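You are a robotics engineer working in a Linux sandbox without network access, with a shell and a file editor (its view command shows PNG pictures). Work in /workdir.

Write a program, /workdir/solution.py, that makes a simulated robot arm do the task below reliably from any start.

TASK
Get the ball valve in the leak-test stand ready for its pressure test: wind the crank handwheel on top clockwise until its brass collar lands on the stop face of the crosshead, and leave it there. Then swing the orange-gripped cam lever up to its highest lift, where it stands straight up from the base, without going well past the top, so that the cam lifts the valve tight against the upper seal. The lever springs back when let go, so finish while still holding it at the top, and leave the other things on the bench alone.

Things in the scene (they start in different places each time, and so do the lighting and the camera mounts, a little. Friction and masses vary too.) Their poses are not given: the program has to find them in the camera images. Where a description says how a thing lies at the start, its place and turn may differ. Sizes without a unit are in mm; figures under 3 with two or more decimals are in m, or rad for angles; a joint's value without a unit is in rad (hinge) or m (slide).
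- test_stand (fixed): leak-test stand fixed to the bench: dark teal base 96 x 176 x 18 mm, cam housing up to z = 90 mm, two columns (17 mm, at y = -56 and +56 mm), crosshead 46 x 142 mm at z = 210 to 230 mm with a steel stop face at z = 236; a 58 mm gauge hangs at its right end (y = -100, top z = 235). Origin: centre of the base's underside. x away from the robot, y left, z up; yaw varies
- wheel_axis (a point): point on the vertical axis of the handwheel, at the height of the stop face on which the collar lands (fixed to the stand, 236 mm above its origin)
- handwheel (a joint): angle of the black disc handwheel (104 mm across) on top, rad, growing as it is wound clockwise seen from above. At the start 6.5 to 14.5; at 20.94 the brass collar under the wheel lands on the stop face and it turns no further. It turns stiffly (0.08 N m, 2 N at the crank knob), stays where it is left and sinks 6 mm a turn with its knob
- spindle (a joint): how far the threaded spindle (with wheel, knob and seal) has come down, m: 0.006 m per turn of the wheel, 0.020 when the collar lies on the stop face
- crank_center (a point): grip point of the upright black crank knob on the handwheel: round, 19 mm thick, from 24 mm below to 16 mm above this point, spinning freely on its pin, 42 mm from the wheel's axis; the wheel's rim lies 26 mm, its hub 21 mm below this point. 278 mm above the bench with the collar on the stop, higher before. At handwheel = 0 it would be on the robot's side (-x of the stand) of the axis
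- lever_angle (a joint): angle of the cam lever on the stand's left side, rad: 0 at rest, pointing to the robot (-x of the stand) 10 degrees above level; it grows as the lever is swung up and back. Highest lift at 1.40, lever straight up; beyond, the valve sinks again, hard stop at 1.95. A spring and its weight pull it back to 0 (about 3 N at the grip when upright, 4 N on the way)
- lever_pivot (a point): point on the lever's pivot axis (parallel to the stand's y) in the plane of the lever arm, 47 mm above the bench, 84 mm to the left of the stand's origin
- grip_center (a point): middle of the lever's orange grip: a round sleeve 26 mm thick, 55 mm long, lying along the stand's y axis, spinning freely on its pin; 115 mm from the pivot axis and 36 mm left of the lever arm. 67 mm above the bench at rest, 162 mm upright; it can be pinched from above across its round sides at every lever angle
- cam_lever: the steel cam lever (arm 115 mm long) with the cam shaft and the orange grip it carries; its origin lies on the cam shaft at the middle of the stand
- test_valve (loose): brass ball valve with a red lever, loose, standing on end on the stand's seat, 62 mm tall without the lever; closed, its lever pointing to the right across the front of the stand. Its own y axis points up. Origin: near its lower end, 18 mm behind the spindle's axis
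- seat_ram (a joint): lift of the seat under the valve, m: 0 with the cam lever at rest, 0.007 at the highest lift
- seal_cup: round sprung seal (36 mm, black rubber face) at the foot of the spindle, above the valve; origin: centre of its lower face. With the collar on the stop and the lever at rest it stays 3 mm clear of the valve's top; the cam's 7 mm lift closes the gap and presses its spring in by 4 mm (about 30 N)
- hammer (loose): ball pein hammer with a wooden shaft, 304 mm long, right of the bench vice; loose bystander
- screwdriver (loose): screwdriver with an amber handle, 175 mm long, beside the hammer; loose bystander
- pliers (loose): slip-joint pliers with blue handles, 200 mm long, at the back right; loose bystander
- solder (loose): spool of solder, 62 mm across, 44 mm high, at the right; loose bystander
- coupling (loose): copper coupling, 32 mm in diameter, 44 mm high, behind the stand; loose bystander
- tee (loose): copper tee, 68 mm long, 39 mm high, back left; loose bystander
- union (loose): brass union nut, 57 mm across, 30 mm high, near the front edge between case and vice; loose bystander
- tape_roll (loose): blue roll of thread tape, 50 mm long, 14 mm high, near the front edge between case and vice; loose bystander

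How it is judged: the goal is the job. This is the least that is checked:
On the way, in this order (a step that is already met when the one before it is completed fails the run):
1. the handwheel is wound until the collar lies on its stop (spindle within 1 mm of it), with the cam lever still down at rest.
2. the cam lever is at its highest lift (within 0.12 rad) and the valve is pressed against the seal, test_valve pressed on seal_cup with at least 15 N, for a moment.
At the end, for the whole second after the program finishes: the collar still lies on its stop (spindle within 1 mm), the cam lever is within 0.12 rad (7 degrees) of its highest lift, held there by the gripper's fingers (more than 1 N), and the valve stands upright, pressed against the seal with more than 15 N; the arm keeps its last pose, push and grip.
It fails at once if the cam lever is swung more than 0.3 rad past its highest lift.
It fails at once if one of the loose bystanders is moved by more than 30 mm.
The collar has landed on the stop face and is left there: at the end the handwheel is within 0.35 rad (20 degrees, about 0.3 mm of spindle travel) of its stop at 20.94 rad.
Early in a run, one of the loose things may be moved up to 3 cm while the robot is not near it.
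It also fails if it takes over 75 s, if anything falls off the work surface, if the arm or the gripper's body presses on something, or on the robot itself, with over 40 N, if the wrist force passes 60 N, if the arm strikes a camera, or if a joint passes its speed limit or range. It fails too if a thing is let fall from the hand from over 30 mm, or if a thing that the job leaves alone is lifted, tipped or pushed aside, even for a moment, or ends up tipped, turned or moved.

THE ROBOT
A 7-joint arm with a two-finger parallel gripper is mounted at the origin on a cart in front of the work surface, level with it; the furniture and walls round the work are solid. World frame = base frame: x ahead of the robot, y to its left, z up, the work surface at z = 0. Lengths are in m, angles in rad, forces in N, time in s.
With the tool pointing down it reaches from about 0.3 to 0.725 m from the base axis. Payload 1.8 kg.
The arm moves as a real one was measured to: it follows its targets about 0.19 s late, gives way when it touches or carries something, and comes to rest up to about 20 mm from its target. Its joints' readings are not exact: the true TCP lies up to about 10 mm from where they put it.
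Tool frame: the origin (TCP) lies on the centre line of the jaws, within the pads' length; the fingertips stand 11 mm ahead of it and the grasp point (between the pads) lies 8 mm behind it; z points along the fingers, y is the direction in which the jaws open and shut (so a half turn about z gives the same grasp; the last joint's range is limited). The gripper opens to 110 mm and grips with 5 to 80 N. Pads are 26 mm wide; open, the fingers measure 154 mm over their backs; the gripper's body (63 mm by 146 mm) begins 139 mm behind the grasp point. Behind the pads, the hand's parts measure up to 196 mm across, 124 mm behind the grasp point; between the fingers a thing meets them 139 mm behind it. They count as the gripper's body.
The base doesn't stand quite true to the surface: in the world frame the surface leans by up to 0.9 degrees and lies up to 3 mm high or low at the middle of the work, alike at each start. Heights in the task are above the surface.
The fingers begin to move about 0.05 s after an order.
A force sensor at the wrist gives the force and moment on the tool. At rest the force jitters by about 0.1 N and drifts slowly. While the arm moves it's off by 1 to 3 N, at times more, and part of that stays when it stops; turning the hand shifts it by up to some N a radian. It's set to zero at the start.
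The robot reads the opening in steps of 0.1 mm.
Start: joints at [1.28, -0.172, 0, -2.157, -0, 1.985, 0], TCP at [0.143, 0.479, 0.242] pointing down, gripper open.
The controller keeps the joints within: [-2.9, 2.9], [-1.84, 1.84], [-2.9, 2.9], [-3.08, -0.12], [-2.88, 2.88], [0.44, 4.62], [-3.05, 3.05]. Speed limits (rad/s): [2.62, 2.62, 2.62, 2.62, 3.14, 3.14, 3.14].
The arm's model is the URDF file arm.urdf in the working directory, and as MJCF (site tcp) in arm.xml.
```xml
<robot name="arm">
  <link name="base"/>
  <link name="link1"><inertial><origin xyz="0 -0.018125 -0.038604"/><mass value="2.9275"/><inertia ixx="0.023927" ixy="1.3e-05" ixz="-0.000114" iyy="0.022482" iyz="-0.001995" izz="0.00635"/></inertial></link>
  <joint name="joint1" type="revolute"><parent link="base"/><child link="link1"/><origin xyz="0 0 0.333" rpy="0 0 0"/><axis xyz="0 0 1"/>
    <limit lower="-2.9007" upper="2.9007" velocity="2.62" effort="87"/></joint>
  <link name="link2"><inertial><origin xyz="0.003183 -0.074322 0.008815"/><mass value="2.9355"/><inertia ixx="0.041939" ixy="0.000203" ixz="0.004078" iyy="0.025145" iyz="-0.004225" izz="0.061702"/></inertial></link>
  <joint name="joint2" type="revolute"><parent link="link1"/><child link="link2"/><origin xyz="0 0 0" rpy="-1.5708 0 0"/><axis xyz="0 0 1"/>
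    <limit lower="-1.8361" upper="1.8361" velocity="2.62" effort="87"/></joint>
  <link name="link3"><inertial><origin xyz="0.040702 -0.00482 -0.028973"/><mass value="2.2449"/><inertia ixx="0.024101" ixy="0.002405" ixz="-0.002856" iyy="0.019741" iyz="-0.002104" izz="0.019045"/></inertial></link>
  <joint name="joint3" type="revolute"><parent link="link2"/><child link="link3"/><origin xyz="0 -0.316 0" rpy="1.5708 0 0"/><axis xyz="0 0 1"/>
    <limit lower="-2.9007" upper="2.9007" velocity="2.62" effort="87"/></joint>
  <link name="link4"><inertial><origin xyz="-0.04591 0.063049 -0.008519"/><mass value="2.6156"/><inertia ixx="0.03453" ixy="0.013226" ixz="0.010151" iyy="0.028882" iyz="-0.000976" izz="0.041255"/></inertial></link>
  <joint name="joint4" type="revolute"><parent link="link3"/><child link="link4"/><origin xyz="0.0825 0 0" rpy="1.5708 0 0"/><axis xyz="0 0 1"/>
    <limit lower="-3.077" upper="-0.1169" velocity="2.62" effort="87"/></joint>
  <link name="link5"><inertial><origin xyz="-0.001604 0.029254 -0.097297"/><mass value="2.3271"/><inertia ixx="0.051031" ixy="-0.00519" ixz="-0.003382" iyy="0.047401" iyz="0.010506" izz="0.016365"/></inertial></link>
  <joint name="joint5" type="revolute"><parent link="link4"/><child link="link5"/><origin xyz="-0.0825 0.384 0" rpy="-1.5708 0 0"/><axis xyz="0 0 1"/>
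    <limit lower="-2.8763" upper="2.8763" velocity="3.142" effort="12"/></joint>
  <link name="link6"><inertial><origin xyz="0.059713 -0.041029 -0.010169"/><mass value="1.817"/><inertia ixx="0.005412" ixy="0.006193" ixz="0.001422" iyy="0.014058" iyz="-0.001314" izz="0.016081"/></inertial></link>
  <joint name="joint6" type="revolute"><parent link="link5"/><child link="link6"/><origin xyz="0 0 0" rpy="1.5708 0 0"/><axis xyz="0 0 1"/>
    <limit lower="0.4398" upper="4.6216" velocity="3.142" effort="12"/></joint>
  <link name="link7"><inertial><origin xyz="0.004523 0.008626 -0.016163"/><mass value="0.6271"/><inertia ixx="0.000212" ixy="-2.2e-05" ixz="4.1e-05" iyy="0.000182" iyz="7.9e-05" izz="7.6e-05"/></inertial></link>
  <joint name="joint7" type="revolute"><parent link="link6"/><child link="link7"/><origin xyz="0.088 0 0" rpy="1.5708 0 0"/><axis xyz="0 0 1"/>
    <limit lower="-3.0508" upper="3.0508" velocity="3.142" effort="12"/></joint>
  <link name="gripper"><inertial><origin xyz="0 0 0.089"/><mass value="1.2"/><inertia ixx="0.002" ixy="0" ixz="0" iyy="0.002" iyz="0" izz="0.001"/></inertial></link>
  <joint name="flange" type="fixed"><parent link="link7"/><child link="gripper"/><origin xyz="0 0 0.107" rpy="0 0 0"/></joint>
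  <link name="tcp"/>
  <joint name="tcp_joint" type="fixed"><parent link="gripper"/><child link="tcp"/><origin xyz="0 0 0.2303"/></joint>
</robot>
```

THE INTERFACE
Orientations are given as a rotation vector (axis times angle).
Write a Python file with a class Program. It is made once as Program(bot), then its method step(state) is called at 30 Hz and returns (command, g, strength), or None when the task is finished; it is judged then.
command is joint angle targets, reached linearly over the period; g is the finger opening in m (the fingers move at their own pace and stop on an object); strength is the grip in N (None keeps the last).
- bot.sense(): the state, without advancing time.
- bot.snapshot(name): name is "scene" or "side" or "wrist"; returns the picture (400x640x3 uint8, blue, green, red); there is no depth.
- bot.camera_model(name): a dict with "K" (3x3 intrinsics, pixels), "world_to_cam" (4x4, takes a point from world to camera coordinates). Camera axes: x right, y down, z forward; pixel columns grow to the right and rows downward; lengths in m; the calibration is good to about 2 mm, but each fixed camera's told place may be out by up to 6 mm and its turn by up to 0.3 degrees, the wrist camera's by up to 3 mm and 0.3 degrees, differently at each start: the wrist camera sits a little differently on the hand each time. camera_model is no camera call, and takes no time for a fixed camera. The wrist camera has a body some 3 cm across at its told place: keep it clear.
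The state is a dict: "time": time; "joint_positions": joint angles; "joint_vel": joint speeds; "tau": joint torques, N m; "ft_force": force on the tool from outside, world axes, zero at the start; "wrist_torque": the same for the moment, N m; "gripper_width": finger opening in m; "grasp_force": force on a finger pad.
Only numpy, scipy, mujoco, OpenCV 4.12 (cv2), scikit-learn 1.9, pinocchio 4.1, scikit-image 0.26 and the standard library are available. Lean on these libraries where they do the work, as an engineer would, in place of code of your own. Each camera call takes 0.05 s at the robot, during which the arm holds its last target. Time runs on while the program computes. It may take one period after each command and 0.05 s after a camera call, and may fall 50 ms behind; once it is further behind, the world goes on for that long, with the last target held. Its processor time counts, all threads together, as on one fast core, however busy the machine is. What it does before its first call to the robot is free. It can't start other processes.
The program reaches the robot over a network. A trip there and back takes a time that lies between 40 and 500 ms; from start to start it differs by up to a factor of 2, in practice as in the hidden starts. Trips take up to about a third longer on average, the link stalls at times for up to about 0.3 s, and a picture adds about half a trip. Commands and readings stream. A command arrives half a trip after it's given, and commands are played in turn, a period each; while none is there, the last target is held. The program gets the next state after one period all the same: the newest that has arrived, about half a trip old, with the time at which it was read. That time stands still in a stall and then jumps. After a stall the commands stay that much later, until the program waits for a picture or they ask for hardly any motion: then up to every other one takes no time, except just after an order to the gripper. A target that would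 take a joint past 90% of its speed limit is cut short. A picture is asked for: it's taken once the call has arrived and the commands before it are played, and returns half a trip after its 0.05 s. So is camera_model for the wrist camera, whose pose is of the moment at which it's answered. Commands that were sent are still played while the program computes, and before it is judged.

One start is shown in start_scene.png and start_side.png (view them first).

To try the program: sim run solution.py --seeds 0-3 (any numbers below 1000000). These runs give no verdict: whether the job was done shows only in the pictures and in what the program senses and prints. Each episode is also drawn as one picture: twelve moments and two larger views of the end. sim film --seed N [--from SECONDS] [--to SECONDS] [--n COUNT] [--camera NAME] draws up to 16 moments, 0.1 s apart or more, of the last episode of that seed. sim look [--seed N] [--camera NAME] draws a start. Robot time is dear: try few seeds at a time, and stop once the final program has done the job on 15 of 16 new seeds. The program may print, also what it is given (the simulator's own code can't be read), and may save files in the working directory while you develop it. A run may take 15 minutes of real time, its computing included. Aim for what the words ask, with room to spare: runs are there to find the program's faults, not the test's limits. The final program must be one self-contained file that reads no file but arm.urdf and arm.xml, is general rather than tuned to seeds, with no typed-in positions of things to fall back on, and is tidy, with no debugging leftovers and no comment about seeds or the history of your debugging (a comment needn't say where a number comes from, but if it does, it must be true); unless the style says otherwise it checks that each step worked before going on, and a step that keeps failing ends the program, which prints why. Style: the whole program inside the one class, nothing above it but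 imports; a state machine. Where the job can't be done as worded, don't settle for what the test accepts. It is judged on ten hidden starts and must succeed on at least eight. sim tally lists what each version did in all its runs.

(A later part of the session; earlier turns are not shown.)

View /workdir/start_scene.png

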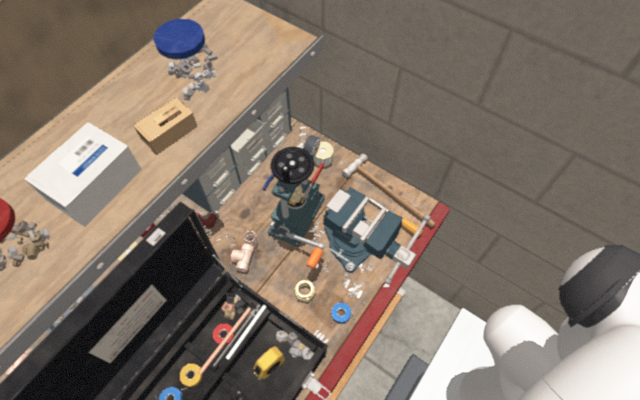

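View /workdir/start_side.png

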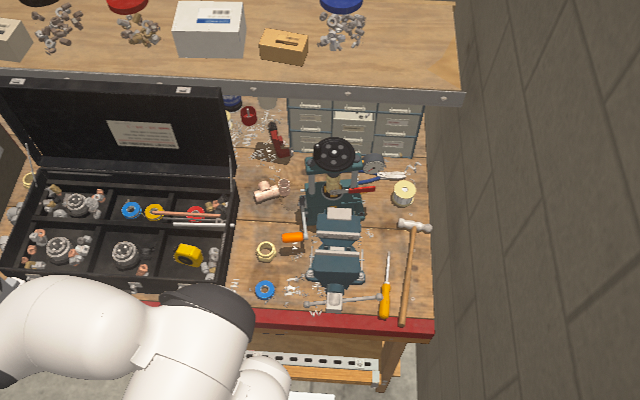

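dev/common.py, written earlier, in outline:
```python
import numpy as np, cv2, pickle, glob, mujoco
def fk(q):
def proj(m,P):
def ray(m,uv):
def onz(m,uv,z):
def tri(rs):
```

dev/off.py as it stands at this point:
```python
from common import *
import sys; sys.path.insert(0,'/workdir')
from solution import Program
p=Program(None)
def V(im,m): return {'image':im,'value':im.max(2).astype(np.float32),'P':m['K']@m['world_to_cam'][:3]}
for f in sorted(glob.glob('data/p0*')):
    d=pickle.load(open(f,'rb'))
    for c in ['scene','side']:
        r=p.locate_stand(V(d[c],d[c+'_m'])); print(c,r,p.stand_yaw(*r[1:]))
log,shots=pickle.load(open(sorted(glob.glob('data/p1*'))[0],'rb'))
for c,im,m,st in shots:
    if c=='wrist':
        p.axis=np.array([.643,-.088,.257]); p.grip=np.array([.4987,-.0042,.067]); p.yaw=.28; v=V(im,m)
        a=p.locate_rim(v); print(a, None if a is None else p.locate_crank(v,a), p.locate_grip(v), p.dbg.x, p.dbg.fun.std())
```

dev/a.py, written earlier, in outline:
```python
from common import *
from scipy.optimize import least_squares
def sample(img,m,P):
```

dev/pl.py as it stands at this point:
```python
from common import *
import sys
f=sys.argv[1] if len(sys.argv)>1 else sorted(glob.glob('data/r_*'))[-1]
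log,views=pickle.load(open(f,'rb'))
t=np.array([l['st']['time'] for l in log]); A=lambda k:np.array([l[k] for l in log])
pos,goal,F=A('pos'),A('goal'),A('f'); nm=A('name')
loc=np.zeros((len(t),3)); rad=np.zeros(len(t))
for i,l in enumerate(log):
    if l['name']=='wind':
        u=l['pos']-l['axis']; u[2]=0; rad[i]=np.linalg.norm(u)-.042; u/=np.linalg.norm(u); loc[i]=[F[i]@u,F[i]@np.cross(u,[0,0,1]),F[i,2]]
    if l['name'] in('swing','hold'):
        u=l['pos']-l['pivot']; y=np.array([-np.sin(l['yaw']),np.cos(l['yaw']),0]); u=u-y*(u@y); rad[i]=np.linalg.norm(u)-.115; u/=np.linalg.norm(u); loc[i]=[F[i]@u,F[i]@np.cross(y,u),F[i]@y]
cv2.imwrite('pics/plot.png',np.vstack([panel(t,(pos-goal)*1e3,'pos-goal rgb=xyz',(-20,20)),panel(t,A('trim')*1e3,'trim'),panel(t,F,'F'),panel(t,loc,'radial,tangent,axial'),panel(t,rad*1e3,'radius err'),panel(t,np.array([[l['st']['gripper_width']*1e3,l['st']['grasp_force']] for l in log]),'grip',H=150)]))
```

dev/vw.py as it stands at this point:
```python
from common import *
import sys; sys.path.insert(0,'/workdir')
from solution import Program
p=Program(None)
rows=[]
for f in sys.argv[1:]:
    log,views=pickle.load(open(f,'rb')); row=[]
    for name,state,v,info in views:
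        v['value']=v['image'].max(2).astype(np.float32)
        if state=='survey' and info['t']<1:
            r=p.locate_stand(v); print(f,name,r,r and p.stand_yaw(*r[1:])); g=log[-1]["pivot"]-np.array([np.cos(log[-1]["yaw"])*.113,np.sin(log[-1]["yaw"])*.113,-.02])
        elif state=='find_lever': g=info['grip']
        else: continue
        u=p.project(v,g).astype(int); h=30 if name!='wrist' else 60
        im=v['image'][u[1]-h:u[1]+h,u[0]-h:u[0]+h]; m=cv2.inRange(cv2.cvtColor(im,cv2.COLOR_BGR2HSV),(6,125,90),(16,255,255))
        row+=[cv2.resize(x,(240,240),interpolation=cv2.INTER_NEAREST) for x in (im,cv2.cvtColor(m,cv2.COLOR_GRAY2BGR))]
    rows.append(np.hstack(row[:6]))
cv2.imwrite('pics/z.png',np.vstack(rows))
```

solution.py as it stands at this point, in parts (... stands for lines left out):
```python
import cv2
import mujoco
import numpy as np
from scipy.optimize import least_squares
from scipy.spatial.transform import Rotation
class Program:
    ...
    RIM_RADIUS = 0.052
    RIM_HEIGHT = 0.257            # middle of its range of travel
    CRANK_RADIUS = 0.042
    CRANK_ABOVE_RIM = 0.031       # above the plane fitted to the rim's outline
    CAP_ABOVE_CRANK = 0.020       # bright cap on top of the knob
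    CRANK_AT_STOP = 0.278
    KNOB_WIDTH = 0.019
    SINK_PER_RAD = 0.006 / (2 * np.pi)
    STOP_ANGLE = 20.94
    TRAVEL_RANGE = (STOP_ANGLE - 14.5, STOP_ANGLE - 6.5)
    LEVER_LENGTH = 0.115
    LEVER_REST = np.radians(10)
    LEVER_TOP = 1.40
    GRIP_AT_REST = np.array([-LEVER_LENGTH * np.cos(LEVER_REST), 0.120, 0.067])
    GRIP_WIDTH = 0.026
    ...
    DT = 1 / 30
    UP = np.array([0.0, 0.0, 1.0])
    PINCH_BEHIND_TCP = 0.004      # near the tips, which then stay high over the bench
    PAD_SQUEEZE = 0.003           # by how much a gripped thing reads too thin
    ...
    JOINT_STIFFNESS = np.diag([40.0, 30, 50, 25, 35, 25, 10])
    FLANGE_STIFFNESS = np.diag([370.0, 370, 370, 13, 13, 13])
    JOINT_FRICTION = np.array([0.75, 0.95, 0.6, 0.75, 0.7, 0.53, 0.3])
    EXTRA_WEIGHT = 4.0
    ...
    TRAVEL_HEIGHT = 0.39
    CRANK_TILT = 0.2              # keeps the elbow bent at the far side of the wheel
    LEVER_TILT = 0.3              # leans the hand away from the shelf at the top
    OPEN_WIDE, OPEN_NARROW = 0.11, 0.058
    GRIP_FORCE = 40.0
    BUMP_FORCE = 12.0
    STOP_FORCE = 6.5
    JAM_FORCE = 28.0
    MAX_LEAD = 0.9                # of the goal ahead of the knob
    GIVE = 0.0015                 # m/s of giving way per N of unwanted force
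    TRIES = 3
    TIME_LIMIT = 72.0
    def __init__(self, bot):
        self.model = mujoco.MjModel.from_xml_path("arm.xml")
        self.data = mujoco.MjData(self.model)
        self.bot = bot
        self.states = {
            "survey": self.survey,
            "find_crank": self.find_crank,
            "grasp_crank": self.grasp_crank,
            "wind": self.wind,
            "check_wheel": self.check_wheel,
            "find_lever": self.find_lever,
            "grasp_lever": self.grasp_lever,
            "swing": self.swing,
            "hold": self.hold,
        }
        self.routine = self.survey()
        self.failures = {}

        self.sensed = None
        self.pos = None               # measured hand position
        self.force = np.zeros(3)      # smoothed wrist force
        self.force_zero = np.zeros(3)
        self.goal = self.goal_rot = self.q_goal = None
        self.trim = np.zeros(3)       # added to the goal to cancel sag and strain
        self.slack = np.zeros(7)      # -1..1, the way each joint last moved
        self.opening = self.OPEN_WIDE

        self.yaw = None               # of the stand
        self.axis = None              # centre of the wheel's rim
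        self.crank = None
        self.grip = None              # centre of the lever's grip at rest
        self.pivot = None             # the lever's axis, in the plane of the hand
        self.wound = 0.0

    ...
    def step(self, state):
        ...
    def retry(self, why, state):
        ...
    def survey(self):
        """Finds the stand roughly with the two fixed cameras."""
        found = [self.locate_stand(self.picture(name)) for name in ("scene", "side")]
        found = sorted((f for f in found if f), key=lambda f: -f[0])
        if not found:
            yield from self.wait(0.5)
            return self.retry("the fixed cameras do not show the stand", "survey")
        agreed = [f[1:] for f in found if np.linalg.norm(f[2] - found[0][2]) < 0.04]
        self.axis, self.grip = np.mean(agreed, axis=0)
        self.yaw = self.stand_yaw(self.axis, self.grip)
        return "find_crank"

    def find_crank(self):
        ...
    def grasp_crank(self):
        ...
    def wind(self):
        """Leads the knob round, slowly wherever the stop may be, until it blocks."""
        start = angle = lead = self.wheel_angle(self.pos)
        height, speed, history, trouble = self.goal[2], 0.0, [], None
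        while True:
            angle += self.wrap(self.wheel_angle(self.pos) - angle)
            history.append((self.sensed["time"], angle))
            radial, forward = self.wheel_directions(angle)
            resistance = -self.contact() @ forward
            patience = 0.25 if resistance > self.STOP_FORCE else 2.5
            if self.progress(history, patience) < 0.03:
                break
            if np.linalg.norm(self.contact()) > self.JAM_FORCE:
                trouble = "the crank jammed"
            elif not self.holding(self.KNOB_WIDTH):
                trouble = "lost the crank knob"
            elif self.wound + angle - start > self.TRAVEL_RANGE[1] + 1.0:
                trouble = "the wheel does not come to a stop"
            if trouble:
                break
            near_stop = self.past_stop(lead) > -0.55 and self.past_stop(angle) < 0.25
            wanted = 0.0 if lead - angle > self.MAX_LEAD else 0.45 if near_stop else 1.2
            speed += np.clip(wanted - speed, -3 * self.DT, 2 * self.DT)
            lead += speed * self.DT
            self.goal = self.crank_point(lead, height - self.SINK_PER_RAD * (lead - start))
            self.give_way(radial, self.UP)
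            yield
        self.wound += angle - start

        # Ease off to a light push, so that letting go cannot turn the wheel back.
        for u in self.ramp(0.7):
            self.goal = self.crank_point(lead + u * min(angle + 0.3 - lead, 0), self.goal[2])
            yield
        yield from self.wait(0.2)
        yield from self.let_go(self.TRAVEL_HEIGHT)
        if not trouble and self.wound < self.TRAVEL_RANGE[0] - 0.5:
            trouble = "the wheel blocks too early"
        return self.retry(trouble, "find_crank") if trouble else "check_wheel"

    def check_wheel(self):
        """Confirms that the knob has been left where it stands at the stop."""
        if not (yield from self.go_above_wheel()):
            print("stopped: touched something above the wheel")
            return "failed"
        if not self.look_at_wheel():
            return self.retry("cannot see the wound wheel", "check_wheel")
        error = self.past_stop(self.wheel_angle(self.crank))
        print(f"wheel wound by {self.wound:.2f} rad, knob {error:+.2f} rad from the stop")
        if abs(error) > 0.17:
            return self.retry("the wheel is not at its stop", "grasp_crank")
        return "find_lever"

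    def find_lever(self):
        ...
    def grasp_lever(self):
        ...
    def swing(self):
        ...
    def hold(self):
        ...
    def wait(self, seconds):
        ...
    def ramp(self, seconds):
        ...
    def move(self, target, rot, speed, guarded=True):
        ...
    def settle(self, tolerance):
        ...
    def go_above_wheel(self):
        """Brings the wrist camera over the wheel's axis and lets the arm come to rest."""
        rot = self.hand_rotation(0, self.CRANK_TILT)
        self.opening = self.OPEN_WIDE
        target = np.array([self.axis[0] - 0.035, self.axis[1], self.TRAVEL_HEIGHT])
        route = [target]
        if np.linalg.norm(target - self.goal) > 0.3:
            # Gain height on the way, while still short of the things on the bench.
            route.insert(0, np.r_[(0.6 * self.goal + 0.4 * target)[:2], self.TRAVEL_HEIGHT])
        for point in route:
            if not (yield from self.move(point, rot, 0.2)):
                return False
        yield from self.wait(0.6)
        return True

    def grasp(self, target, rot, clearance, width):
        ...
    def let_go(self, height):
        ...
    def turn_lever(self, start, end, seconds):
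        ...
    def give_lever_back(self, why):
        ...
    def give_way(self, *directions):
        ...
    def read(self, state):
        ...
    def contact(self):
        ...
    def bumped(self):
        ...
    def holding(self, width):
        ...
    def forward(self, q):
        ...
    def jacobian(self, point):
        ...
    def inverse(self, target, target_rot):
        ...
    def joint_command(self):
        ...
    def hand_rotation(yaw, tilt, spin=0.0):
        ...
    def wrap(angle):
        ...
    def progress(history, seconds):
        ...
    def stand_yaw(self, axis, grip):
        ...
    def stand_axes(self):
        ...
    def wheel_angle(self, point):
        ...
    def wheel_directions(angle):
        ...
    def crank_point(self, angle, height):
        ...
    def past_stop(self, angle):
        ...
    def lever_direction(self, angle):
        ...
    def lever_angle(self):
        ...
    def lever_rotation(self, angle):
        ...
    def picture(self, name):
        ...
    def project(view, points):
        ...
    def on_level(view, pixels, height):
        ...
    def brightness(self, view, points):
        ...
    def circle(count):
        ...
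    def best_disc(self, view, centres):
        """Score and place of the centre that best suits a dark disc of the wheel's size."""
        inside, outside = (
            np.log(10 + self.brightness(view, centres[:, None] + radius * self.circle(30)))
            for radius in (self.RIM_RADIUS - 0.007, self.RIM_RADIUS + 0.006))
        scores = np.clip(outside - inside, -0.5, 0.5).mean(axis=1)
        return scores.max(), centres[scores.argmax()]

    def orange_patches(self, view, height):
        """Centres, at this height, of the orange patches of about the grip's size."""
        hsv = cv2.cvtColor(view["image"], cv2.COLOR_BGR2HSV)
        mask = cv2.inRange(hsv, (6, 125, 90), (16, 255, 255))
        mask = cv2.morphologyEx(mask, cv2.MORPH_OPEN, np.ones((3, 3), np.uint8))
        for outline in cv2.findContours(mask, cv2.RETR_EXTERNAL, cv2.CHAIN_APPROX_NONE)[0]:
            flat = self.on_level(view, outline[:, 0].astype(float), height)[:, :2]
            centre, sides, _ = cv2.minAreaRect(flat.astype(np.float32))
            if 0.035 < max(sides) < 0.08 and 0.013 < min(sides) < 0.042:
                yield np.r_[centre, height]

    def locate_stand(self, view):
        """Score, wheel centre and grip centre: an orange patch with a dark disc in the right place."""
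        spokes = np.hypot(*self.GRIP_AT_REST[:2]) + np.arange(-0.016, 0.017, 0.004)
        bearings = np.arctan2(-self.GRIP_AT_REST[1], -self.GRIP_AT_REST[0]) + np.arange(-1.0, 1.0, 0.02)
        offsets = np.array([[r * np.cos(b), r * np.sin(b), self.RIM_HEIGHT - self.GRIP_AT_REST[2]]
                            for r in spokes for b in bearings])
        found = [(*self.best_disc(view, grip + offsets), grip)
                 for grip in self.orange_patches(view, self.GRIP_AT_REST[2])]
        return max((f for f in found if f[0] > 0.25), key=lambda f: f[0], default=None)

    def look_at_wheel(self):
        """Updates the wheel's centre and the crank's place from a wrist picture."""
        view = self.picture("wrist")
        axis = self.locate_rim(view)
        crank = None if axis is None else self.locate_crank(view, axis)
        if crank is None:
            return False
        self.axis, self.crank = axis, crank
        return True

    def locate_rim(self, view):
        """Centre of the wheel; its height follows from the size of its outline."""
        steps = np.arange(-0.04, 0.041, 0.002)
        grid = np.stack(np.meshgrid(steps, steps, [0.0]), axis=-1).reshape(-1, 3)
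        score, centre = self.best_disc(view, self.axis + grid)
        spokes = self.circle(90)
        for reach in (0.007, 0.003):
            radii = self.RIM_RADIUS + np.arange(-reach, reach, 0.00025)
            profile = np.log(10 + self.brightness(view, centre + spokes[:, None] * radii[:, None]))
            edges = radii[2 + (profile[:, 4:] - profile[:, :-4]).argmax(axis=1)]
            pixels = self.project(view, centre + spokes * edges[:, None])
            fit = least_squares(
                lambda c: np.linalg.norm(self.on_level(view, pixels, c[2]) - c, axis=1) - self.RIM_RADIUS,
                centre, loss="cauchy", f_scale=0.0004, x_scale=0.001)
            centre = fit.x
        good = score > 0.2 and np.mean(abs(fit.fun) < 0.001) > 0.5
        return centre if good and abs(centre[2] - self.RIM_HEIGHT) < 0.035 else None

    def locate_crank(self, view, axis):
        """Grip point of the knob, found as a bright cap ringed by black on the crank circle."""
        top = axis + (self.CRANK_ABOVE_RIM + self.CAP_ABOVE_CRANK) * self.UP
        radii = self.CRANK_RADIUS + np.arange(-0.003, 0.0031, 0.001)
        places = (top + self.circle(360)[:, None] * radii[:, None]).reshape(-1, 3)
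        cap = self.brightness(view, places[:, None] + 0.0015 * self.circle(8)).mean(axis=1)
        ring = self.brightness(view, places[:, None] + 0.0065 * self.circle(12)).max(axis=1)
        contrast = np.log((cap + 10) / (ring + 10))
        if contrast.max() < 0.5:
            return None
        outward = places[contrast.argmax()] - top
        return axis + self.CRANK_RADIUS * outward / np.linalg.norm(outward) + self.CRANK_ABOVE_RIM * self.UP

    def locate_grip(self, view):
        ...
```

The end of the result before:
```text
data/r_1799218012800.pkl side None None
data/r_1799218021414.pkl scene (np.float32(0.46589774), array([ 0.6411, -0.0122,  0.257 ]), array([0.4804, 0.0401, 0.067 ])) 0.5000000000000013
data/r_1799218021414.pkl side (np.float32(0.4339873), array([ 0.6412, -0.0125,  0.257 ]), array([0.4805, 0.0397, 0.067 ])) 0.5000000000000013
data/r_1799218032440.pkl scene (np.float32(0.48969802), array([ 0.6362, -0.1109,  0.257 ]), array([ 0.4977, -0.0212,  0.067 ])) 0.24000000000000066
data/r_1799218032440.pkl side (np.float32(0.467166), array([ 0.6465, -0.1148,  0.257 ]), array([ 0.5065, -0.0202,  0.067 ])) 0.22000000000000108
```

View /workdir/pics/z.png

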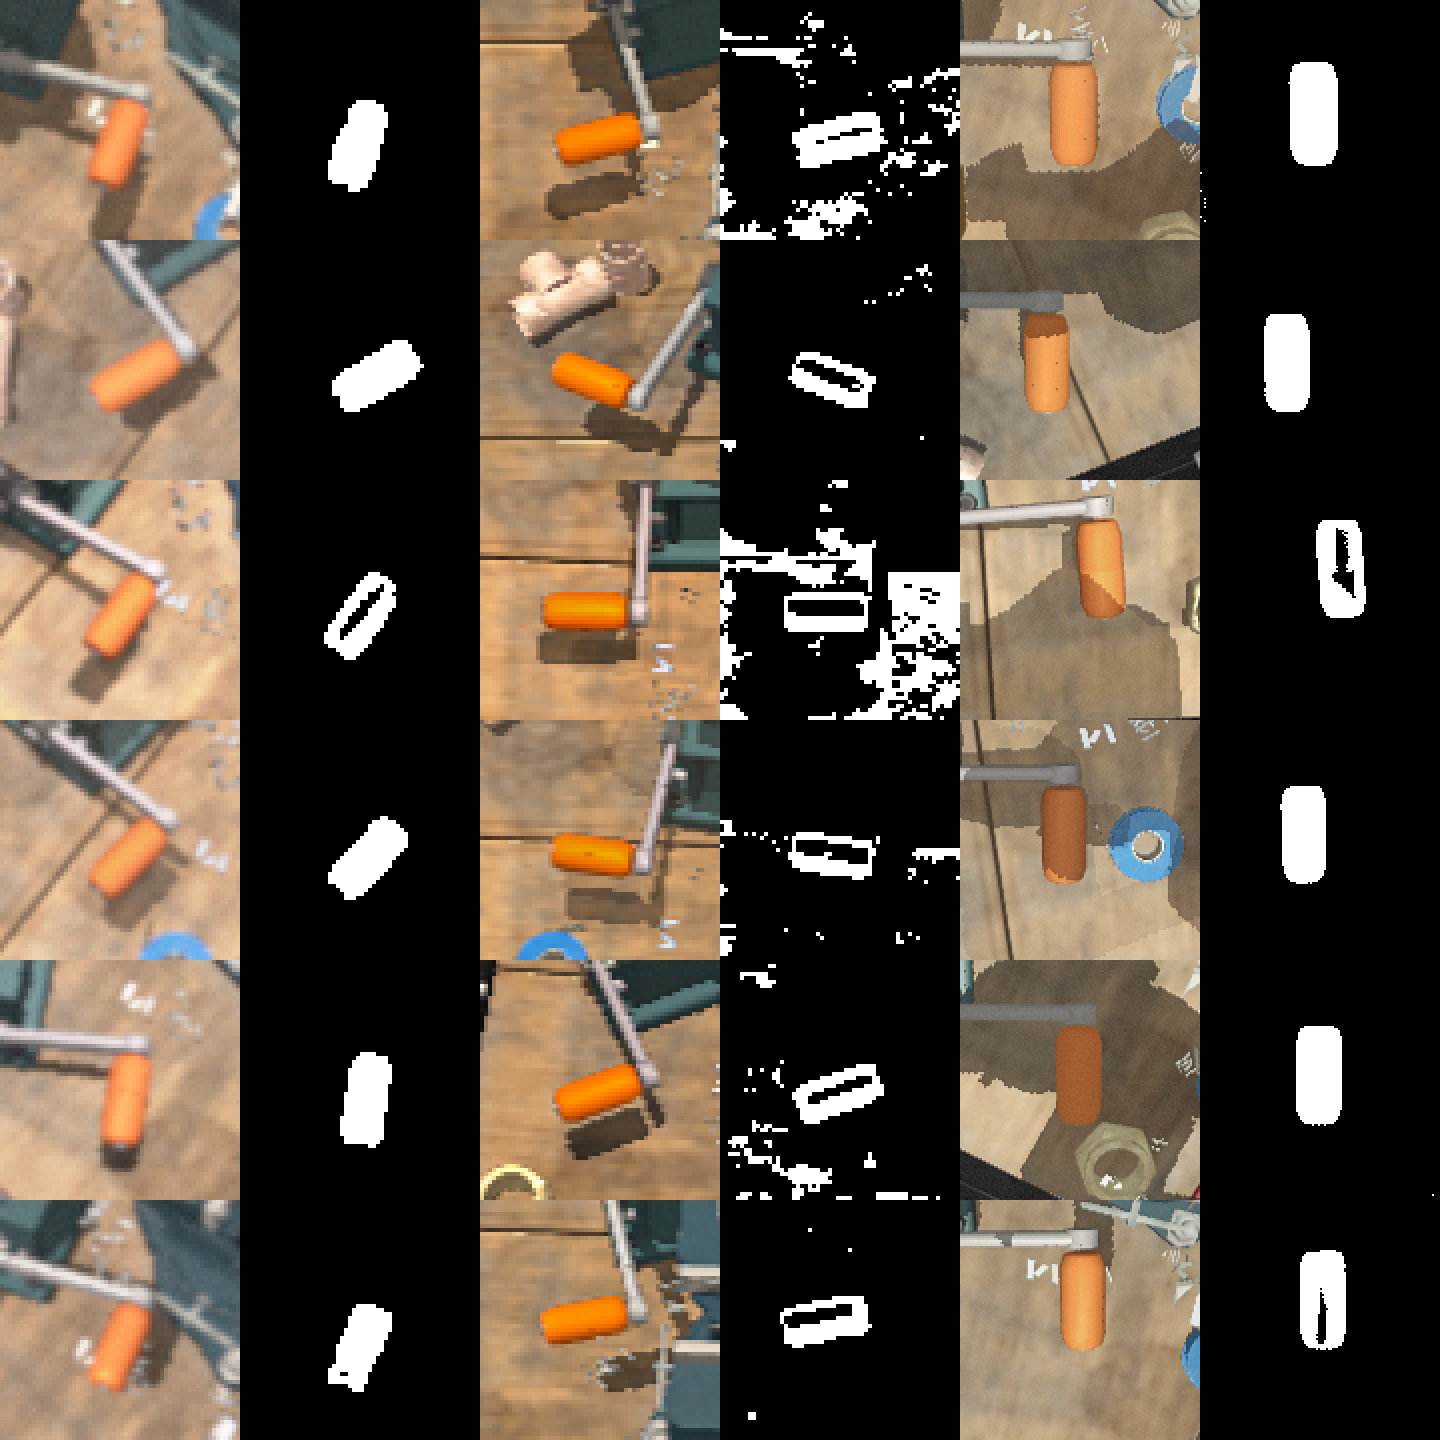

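```bash
cd /workdir; python3 - <<'E'
s=open('solution.py').read()
a=s.index('    def orange_patches'); b=s.index('    def locate_stand')
s=s[:a]+'''    def orange_patches(self, view, height):
        """Centres, at this height, of orange patches of the grip's size and shape.

        The wood is orange too, and how vivid it is depends on light and camera, so a
        patch counts only if it keeps its place over a range of saturation thresholds.
        """
        hsv = cv2.cvtColor(view["image"], cv2.COLOR_BGR2HSV)
        centres = []
        for saturation in range(80, 240, 8):
            mask = cv2.inRange(hsv, (5, saturation, 70), (24, 255, 255))
            mask = cv2.morphologyEx(mask, cv2.MORPH_OPEN, np.ones((3, 3), np.uint8))
            for outline in cv2.findContours(mask, cv2.RETR_LIST, cv2.CHAIN_APPROX_SIMPLE)[0]:
                if cv2.contourArea(outline) < 40:
                    continue
                flat = self.on_level(view, outline[:, 0].astype(float), height)[:, :2].astype(np.float32)
                centre, sides, _ = cv2.minAreaRect(flat)
                filled = cv2.contourArea(flat) > 0.75 * np.prod(sides)
                if filled and 0.044 < max(sides) < 0.072 and 0.017 < min(sides) < 0.037:
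                    centres.append([*centre, height])
        centres, patches = np.array(centres), []
        while len(centres):
            same = np.linalg.norm(centres - centres[len(centres) // 2], axis=1) < 0.005
            if same.sum() >= 3:
                patches.append(np.median(centres[same], axis=0))
            centres = centres[~same]
        return patches

'''+s[b:]
open('solution.py','w').write(s)
E
cat > dev/off.py <<'E'
from common import *
import sys,time; sys.path.insert(0,'/workdir')
from solution import Program
from scipy.optimize import least_squares
p=Program(None)
def prep(v,gain=(1,1,1)):
    im=np.clip(v['image']*np.array(gain),0,255).astype(np.uint8); return dict(image=im,P=v['P'],value=im.max(2).astype(np.float32))
gains=[(1,1,1),(.65,.65,.65),(1.25,1.25,1.25),(.85,1,1.1),(1.15,1,.9)]
for f in sys.argv[1:]:
    log,views=pickle.load(open(f,'rb')); L=log[-1]; print(f,'yaw %.3f'%L['yaw'])
    for name,state,v,info in views:
        o=[]
        for g in gains:
            w=prep(v,g)
            if state=='survey' and info['t']<1:
                t=time.process_time(); r=p.locate_stand(w); t=time.process_time()-t; o.append(r and '%.2f/%.3f/%d'%(r[0],p.stand_yaw(*r[1:]),len(p.orange_patches(w,.067))))
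            elif state in('find_crank','check_wheel'):
                p.axis=info['axis']; ok=p.look_at_wheel.__func__; a=p.locate_rim(w); c=None if a is None else p.locate_crank(w,a)
                if c is not None: p.axis,p.crank=a,c
                o.append(None if c is None else 'z%.4f a%.3f'%(a[2],p.wheel_angle(c)))
            elif state=='find_lever':
                p.grip=info['grip']; o.append(str(p.locate_grip(w)))
        if o: print('  ',name,state,o)
E
python3 dev/off.py data/r_*
cat > dev/lev.py <<'E'
# independent lever angle: hub cap + knob cap + sleeve in the last wrist picture (only the camera's orientation is taken from the arm)
from common import *
import sys; sys.path.insert(0,'/workdir')
from solution import Program
from scipy.optimize import least_squares
p=Program(None); ims=[]
for f in sys.argv[1:]:
    log,views=pickle.load(open(f,'rb')); L=log[-1]; v=views[-3][2]; im=v['image'].copy(); v['value']=im.max(2).astype(np.float32)
    p.yaw=L['yaw']; R=p.stand_axes(); ax=L['axis']
    # rim circle fit on the visible part
    sp=p.circle(120); c=ax.copy()
    for reach in (.010,.004,.002):
        radii=.052+np.arange(-reach,reach,.0002); uv=p.project(v,c+sp*.06); ok=(uv[:,1]>3)&(abs(np.arctan2(*(sp@R)[:,[1,0]].T)-1.05)>.75)
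        prof=np.log(10+p.brightness(v,c+sp[ok][:,None]*radii[:,None])); e=radii[2+(prof[:,4:]-prof[:,:-4]).argmax(1)]; px=p.project(v,c+sp[ok]*e[:,None])
        c=least_squares(lambda c:np.linalg.norm(p.on_level(v,px,c[2])-c,axis=1)-.052,c,loss='cauchy',f_scale=.0004,x_scale=.001).x
    m=cv2.inRange(cv2.cvtColor(im,cv2.COLOR_BGR2HSV),(5,140,60),(15,255,255))[205:222,310:370]; u=np.argwhere(m).mean(0)[::-1]+[310,205]
    g=p.on_level(v,u,ax[2]+.031-.278+.162); gc=p.on_level(v,u,c[2]+.031-.278+.162)
    print(f,'rim shift',(R.T@(c-ax)*1e3).round(1),'lever err rad: vs earlier axis %.3f, vs same picture %.3f'%((R.T@(g-ax))[0]/.115,(R.T@(gc-c))[0]/.115),'F',(R.T@L['f']).round(1))
    for q in px: cv2.circle(im,tuple(q.round().astype(int)),1,(0,255,0))
    cv2.circle(im,tuple(u.round().astype(int)),2,(255,0,0),-1); ims.append(im[:300,40:540])
while len(ims)%3: ims.append(ims[0]*0)
cv2.imwrite('pics/z.png',np.vstack([np.hstack(ims[i:i+3]) for i in range(0,len(ims),3)]))
E
python3 dev/lev.py data/r_*
```

View /workdir/pics/z.png

```text
data/r_1799217287828.pkl yaw 0.263
   scene survey ['0.49/0.280/1', '0.48/0.280/1', '0.49/0.280/1', '0.49/0.300/1', '0.50/0.300/1']
   side survey ['0.49/0.300/1', '0.49/0.300/1', '0.49/0.300/1', '0.49/0.300/1', '0.49/0.320/1']
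   wrist find_crank ['z0.2666 a0.157', 'z0.2666 a0.157', 'z0.2666 a0.157', 'z0.2666 a0.157', 'z0.2666 a0.157']
   wrist check_wheel ['z0.2517 a1.798', 'z0.2519 a1.798', 'z0.2517 a1.798', 'z0.2519 a1.798', 'z0.2518 a1.798']
   wrist find_lever ['[ 0.5009 -0.0073  0.0718]', '[ 0.5007 -0.0074  0.0718]', '[ 0.5007 -0.0074  0.0718]', '[ 0.5009 -0.0073  0.0718]', '[ 0.5007 -0.0074  0.0718]']
data/r_1799217627051.pkl yaw -0.444
   scene survey ['0.45/-0.400/1', '0.45/-0.400/1', '0.45/-0.400/1', '0.44/-0.400/1', '0.46/-0.400/1']
   side survey ['0.45/-0.440/1', '0.45/-0.440/1', '0.45/-0.440/1', '0.45/-0.400/2', '0.45/-0.400/1']
   wrist find_crank ['z0.2590 a1.798', 'z0.2592 a1.798', 'z0.2590 a1.798', 'z0.2590 a1.798', 'z0.2595 a1.798']
   wrist check_wheel ['z0.2475 a2.478', 'z0.2477 a2.478', 'z0.2474 a2.478', 'z0.2472 a2.478', 'z0.2478 a2.478']
   wrist find_lever ['[0.6183 0.0382 0.0678]', '[0.6183 0.0382 0.0678]', '[0.6183 0.0379 0.0678]', '[0.6183 0.0382 0.0678]', '[0.6183 0.0382 0.0678]']
data/r_1799218008155.pkl yaw 0.045
   scene survey ['0.49/0.080/1', '0.49/0.080/1', '0.49/0.060/1', '0.49/0.080/1', '0.50/0.080/1']
   side survey ['0.41/0.060/1', '0.40/0.060/1', '0.41/0.060/1', '0.40/0.060/1', '0.41/0.060/1']
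   wrist find_crank ['z0.2566 a1.850', 'z0.2567 a1.850', 'z0.2566 a1.850', 'z0.2565 a1.850', 'z0.2569 a1.850']
   wrist check_wheel ['z0.2490 a2.042', 'z0.2490 a2.042', 'z0.2491 a2.042', 'z0.2488 a2.025', 'z0.2492 a2.042']
   wrist find_lever ['[0.5342 0.0081 0.0692]', '[0.5341 0.0081 0.0692]', '[0.5342 0.0081 0.0692]', '[0.5342 0.0081 0.0692]', '[0.5342 0.0082 0.0692]']
data/r_1799218012800.pkl yaw -0.137
   scene survey ['0.46/-0.120/1', '0.46/-0.120/1', '0.46/-0.120/1', '0.46/-0.120/1', '0.46/-0.120/1']
   side survey ['0.42/-0.140/1', '0.41/-0.140/1', '0.42/-0.140/1', '0.41/-0.140/1', '0.42/-0.140/1']
   wrist find_crank ['z0.2603 a-1.588', 'z0.2605 a-1.588', 'z0.2604 a-1.588', 'z0.2605 a-1.588', 'z0.2607 a-1.588']
   wrist check_wheel ['z0.2476 a2.182', 'z0.2479 a2.182', 'z0.2477 a2.182', 'z0.2479 a2.182', 'z0.2481 a2.199']
   wrist find_lever ['[0.561  0.0119 0.0681]', '[0.5611 0.0119 0.0681]', '[0.561  0.0119 0.0681]', '[0.5611 0.0119 0.0681]', '[0.5611 0.0119 0.0681]']
data/r_1799218021414.pkl yaw 0.477
   scene survey ['0.47/0.500/1', '0.46/0.500/1', '0.47/0.500/1', '0.45/0.500/2', '0.46/0.500/1']
   side survey ['0.43/0.500/1', '0.43/0.500/1', '0.44/0.500/1', '0.43/0.500/1', '0.42/0.500/1']
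   wrist find_crank ['z0.2667 a0.646', 'z0.2668 a0.646', 'z0.2667 a0.646', 'z0.2666 a0.646', 'z0.2671 a0.646']
   wrist check_wheel ['z0.2529 a1.588', 'z0.2532 a1.588', 'z0.2528 a1.588', 'z0.2529 a1.588', 'z0.2533 a1.588']
   wrist find_lever ['[0.484  0.0364 0.0733]', '[0.484  0.0364 0.0733]', '[0.484  0.0364 0.0733]', '[0.484  0.0364 0.0733]', '[0.484  0.0363 0.0733]']
data/r_1799218032440.pkl yaw 0.211
   scene survey ['0.49/0.240/1', '0.49/0.240/1', '0.49/0.240/1', '0.49/0.240/1', '0.49/0.240/1']
   side survey ['0.47/0.220/1', '0.47/0.220/1', '0.47/0.220/1', '0.47/0.220/1', '0.47/0.220/1']
   wrist find_crank ['z0.2593 a-1.012', 'z0.2595 a-1.012', 'z0.2592 a-1.012', 'z0.2592 a-1.012', 'z0.2601 a-1.012']
   wrist check_wheel ['z0.2482 a1.815', 'z0.2481 a1.815', 'z0.2481 a1.815', 'z0.2482 a1.815', 'z0.2484 a1.815']
   wrist find_lever ['[ 0.505  -0.0337  0.0684]', '[ 0.5049 -0.0332  0.0684]', '[ 0.5048 -0.0338  0.0684]', '[ 0.5048 -0.0337  0.0684]', '[ 0.5045 -0.0338  0.0684]']
data/r_1799217287828.pkl rim shift [3.6 6.2 7. ] lever err rad: vs earlier axis 0.051, vs same picture 0.005 F [-2.5  0.2 -0. ]
data/r_1799217627051.pkl rim shift [-2.9  9.4 10.8] lever err rad: vs earlier axis -0.052, vs same picture -0.049 F [-2.7  0.3  0.1]
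data/r_1799218008155.pkl rim shift [-3.6  6.6  7.3] lever err rad: vs earlier axis -0.023, vs same picture -0.006 F [-2.9 -0.2 -0.2]
data/r_1799218012800.pkl rim shift [-1.7  7.1  8. ] lever err rad: vs earlier axis -0.031, vs same picture -0.032 F [-2.6 -0.1 -0. ]
data/r_1799218021414.pkl rim shift [0.7 6.3 6.8] lever err rad: vs earlier axis 0.006, vs same picture -0.014 F [-2.6  0.2  0. ]
data/r_1799218032440.pkl rim shift [ 2.9  9.7 -3.2] lever err rad: vs earlier axis -0.005, vs same picture -0.024 F [-2.5  0.3 -0.1]
```

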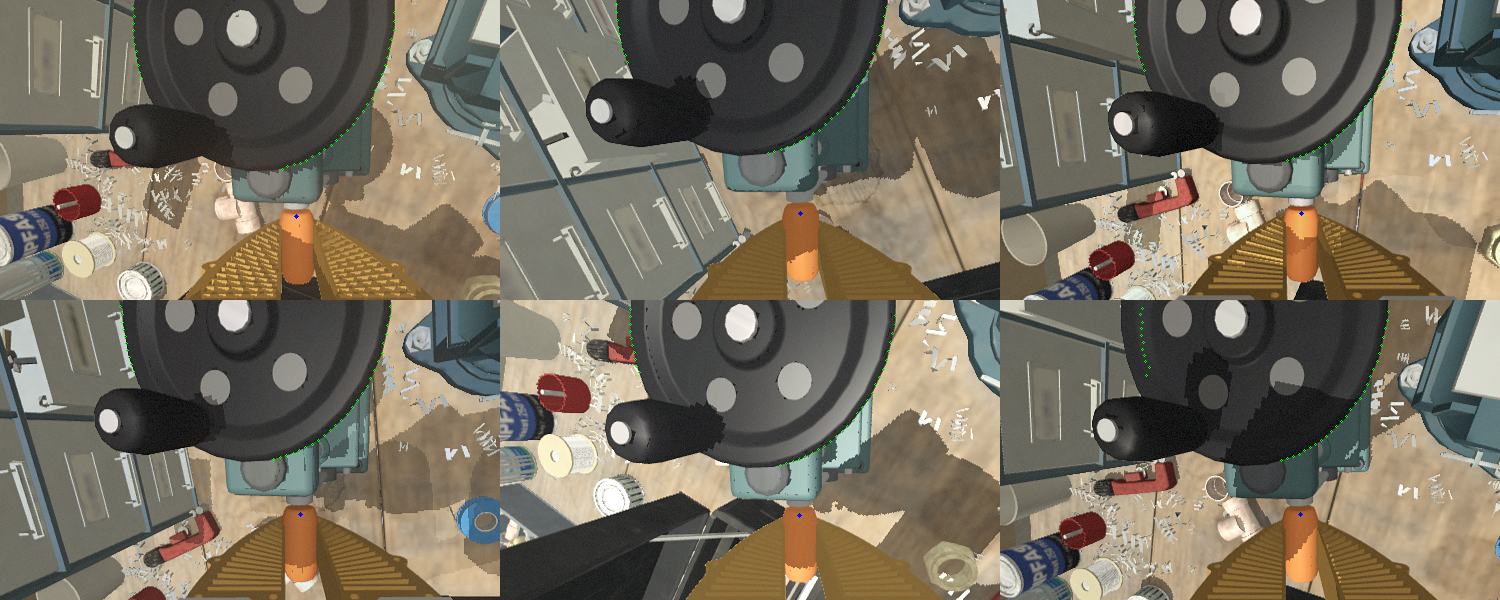

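```bash
cd /workdir; python3 - <<'E'
s=open('solution.py').read()
def R(a,b):
    global s
    assert s.count(a)==1,(s.count(a),a); s=s.replace(a,b)
R("found[0][2]) < 0.04]","found[0][2]) < 0.03]")
R('''        target = np.array([self.axis[0] - 0.035, self.axis[1], self.TRAVEL_HEIGHT])
''','''        # After a failure, look from a slightly different place.
        setback = 0.035 + 0.012 * (sum(self.failures.values()) % self.TRIES)
        target = np.array([self.axis[0] - setback, self.axis[1], self.TRAVEL_HEIGHT])
''')
open('solution.py','w').write(s)
E
cat > dev/fault.py <<'E'
Hook=Program
class Program(Hook):
    n=0; lost=False; lev=False
    def holding(s,w):
        if w==s.KNOB_WIDTH and not s.lost and s.routine.__name__=='wind':
            s.n+=1
            if s.n>60: s.lost=True; return False
        return Hook.holding(s,w)
    def hold(s):
        if not s.lev:
            s.lev=True; return (yield from s.give_lever_back('injected'))
        return (yield from Hook.hold(s))
E
cat solution.py dev/hook.py dev/fault.py > dev/run.py; sim run dev/run.py --seeds 5; python3 dev/pl.py
cat > dev/m.py <<'E'
from common import *
import sys; sys.path.insert(0,'/workdir')
src=open('solution.py').read().replace("        if contrast.max() < 0.5:","        far=np.linalg.norm(places-places[contrast.argmax()],axis=1)>.008; print('cap %.2f other %.2f'%(contrast.max(),contrast[far].max()))\n        if contrast.max() < 0.5:").replace("        good = score","        print('disc %.2f inl %.2f'%(score,np.mean(abs(fit.fun)<.001)),end=' ')\n        good = score")
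exec(src); p=Program(None)
for f in sys.argv[1:]:
    for name,state,v,info in pickle.load(open(f,'rb'))[1]:
        if state in('find_crank','check_wheel'):
            v['value']=v['image'].max(2).astype(np.float32); p.axis=info['axis']; p.locate_crank(v,p.locate_rim(v))
E
python3 dev/m.py data/r_*
```

View /workdir/pics/plot.png

```text
seed 5: ran (65.26 s, 0.08 s of it while the program computed)
  peaks (forces smoothed over 0.04 s; joint_speed as a share of its limit): {'wrist_N': 8.22, 'joint_speed': 0.51}
  printed:
    0.0 survey pos [0.1428 0.4771 0.2416] w 0.1105 (array([ 0.649 , -0.0921,  0.257 ]), array([0.5306, 0.017 , 0.067 ]), np.float64(0.06975155021131352))
    4.8 find_crank pos [ 0.6145 -0.0949  0.3895] w 0.1100 (array([ 0.6554, -0.1091,  0.2567]), array([ 0.667 , -0.0687,  0.2877]))
    10.4 grasp_crank pos [ 0.6674 -0.0648  0.2942] w 0.0160 
    trying again: lost the crank knob
    14.6 wind pos [ 0.691  -0.0888  0.3751] w 0.0580 
    15.6 find_crank pos [ 0.6069 -0.1122  0.393 ] w 0.1100 (array([ 0.6555, -0.1091,  0.2544]), array([ 0.6947, -0.094 ,  0.2854]))
    20.8 grasp_crank pos [ 0.6934 -0.0927  0.2904] w 0.0160 
    30.0 wind pos [ 0.6732 -0.0674  0.3766] w 0.0580 
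    wheel wound by 6.14 rad, knob +0.00 rad from the stop
    31.0 check_wheel pos [ 0.6071 -0.1131  0.393 ] w 0.1100 (array([ 0.6553, -0.1092,  0.249 ]), array([ 0.6737, -0.0715,  0.28  ]))
    34.4 find_lever pos [0.5325 0.0182 0.1964] w 0.1100 (array([0.5341, 0.0082, 0.069 ]), np.float64(0.04438232647315088), None)
    40.2 grasp_lever pos [0.5338 0.0079 0.0697] w 0.0230 
    44.6 swing pos [0.6377 0.0134 0.1669] w 0.0230 
    trying again: injected
    50.0 hold pos [0.5365 0.0077 0.2306] w 0.0580 
    51.4 find_lever pos [0.5352 0.0077 0.196 ] w 0.1100 (array([0.534 , 0.0085, 0.069 ]), np.float64(0.04374031189363281), None)
    57.1 grasp_lever pos [0.5337 0.0089 0.0688] w 0.0230 
    61.5 swing pos [0.6373 0.0143 0.1658] w 0.0230 
    done: lever held at 1.39 rad
    63.3 hold pos [0.6464 0.0148 0.1663] w 0.0230 
    data/r_1799218518505.pkl
seed 5 drawn, picture: /workdir/pics/film_10_5.png
1 run
disc 0.48 inl 0.88 cap 1.11 other 0.07
disc 0.47 inl 0.90 cap 1.05 other -0.03
disc 0.50 inl 0.97 cap 1.50 other 0.08
disc 0.49 inl 0.93 cap 1.51 other -0.04
disc 0.48 inl 0.94 cap 1.51 other 0.12
disc 0.49 inl 0.94 cap 1.39 other -0.07
disc 0.47 inl 0.92 cap 1.17 other 0.04
disc 0.48 inl 0.96 cap 1.20 other -0.06
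disc 0.47 inl 0.94 cap 1.16 other 0.13
disc 0.46 inl 0.96 cap 1.32 other 0.61
disc 0.49 inl 0.93 cap 1.13 other 0.34
disc 0.49 inl 0.97 cap 1.23 other -0.11
disc 0.48 inl 0.94 cap 1.51 other 0.10
disc 0.47 inl 0.93 cap 1.31 other -0.00
disc 0.48 inl 0.93 cap 1.33 other -0.00
```

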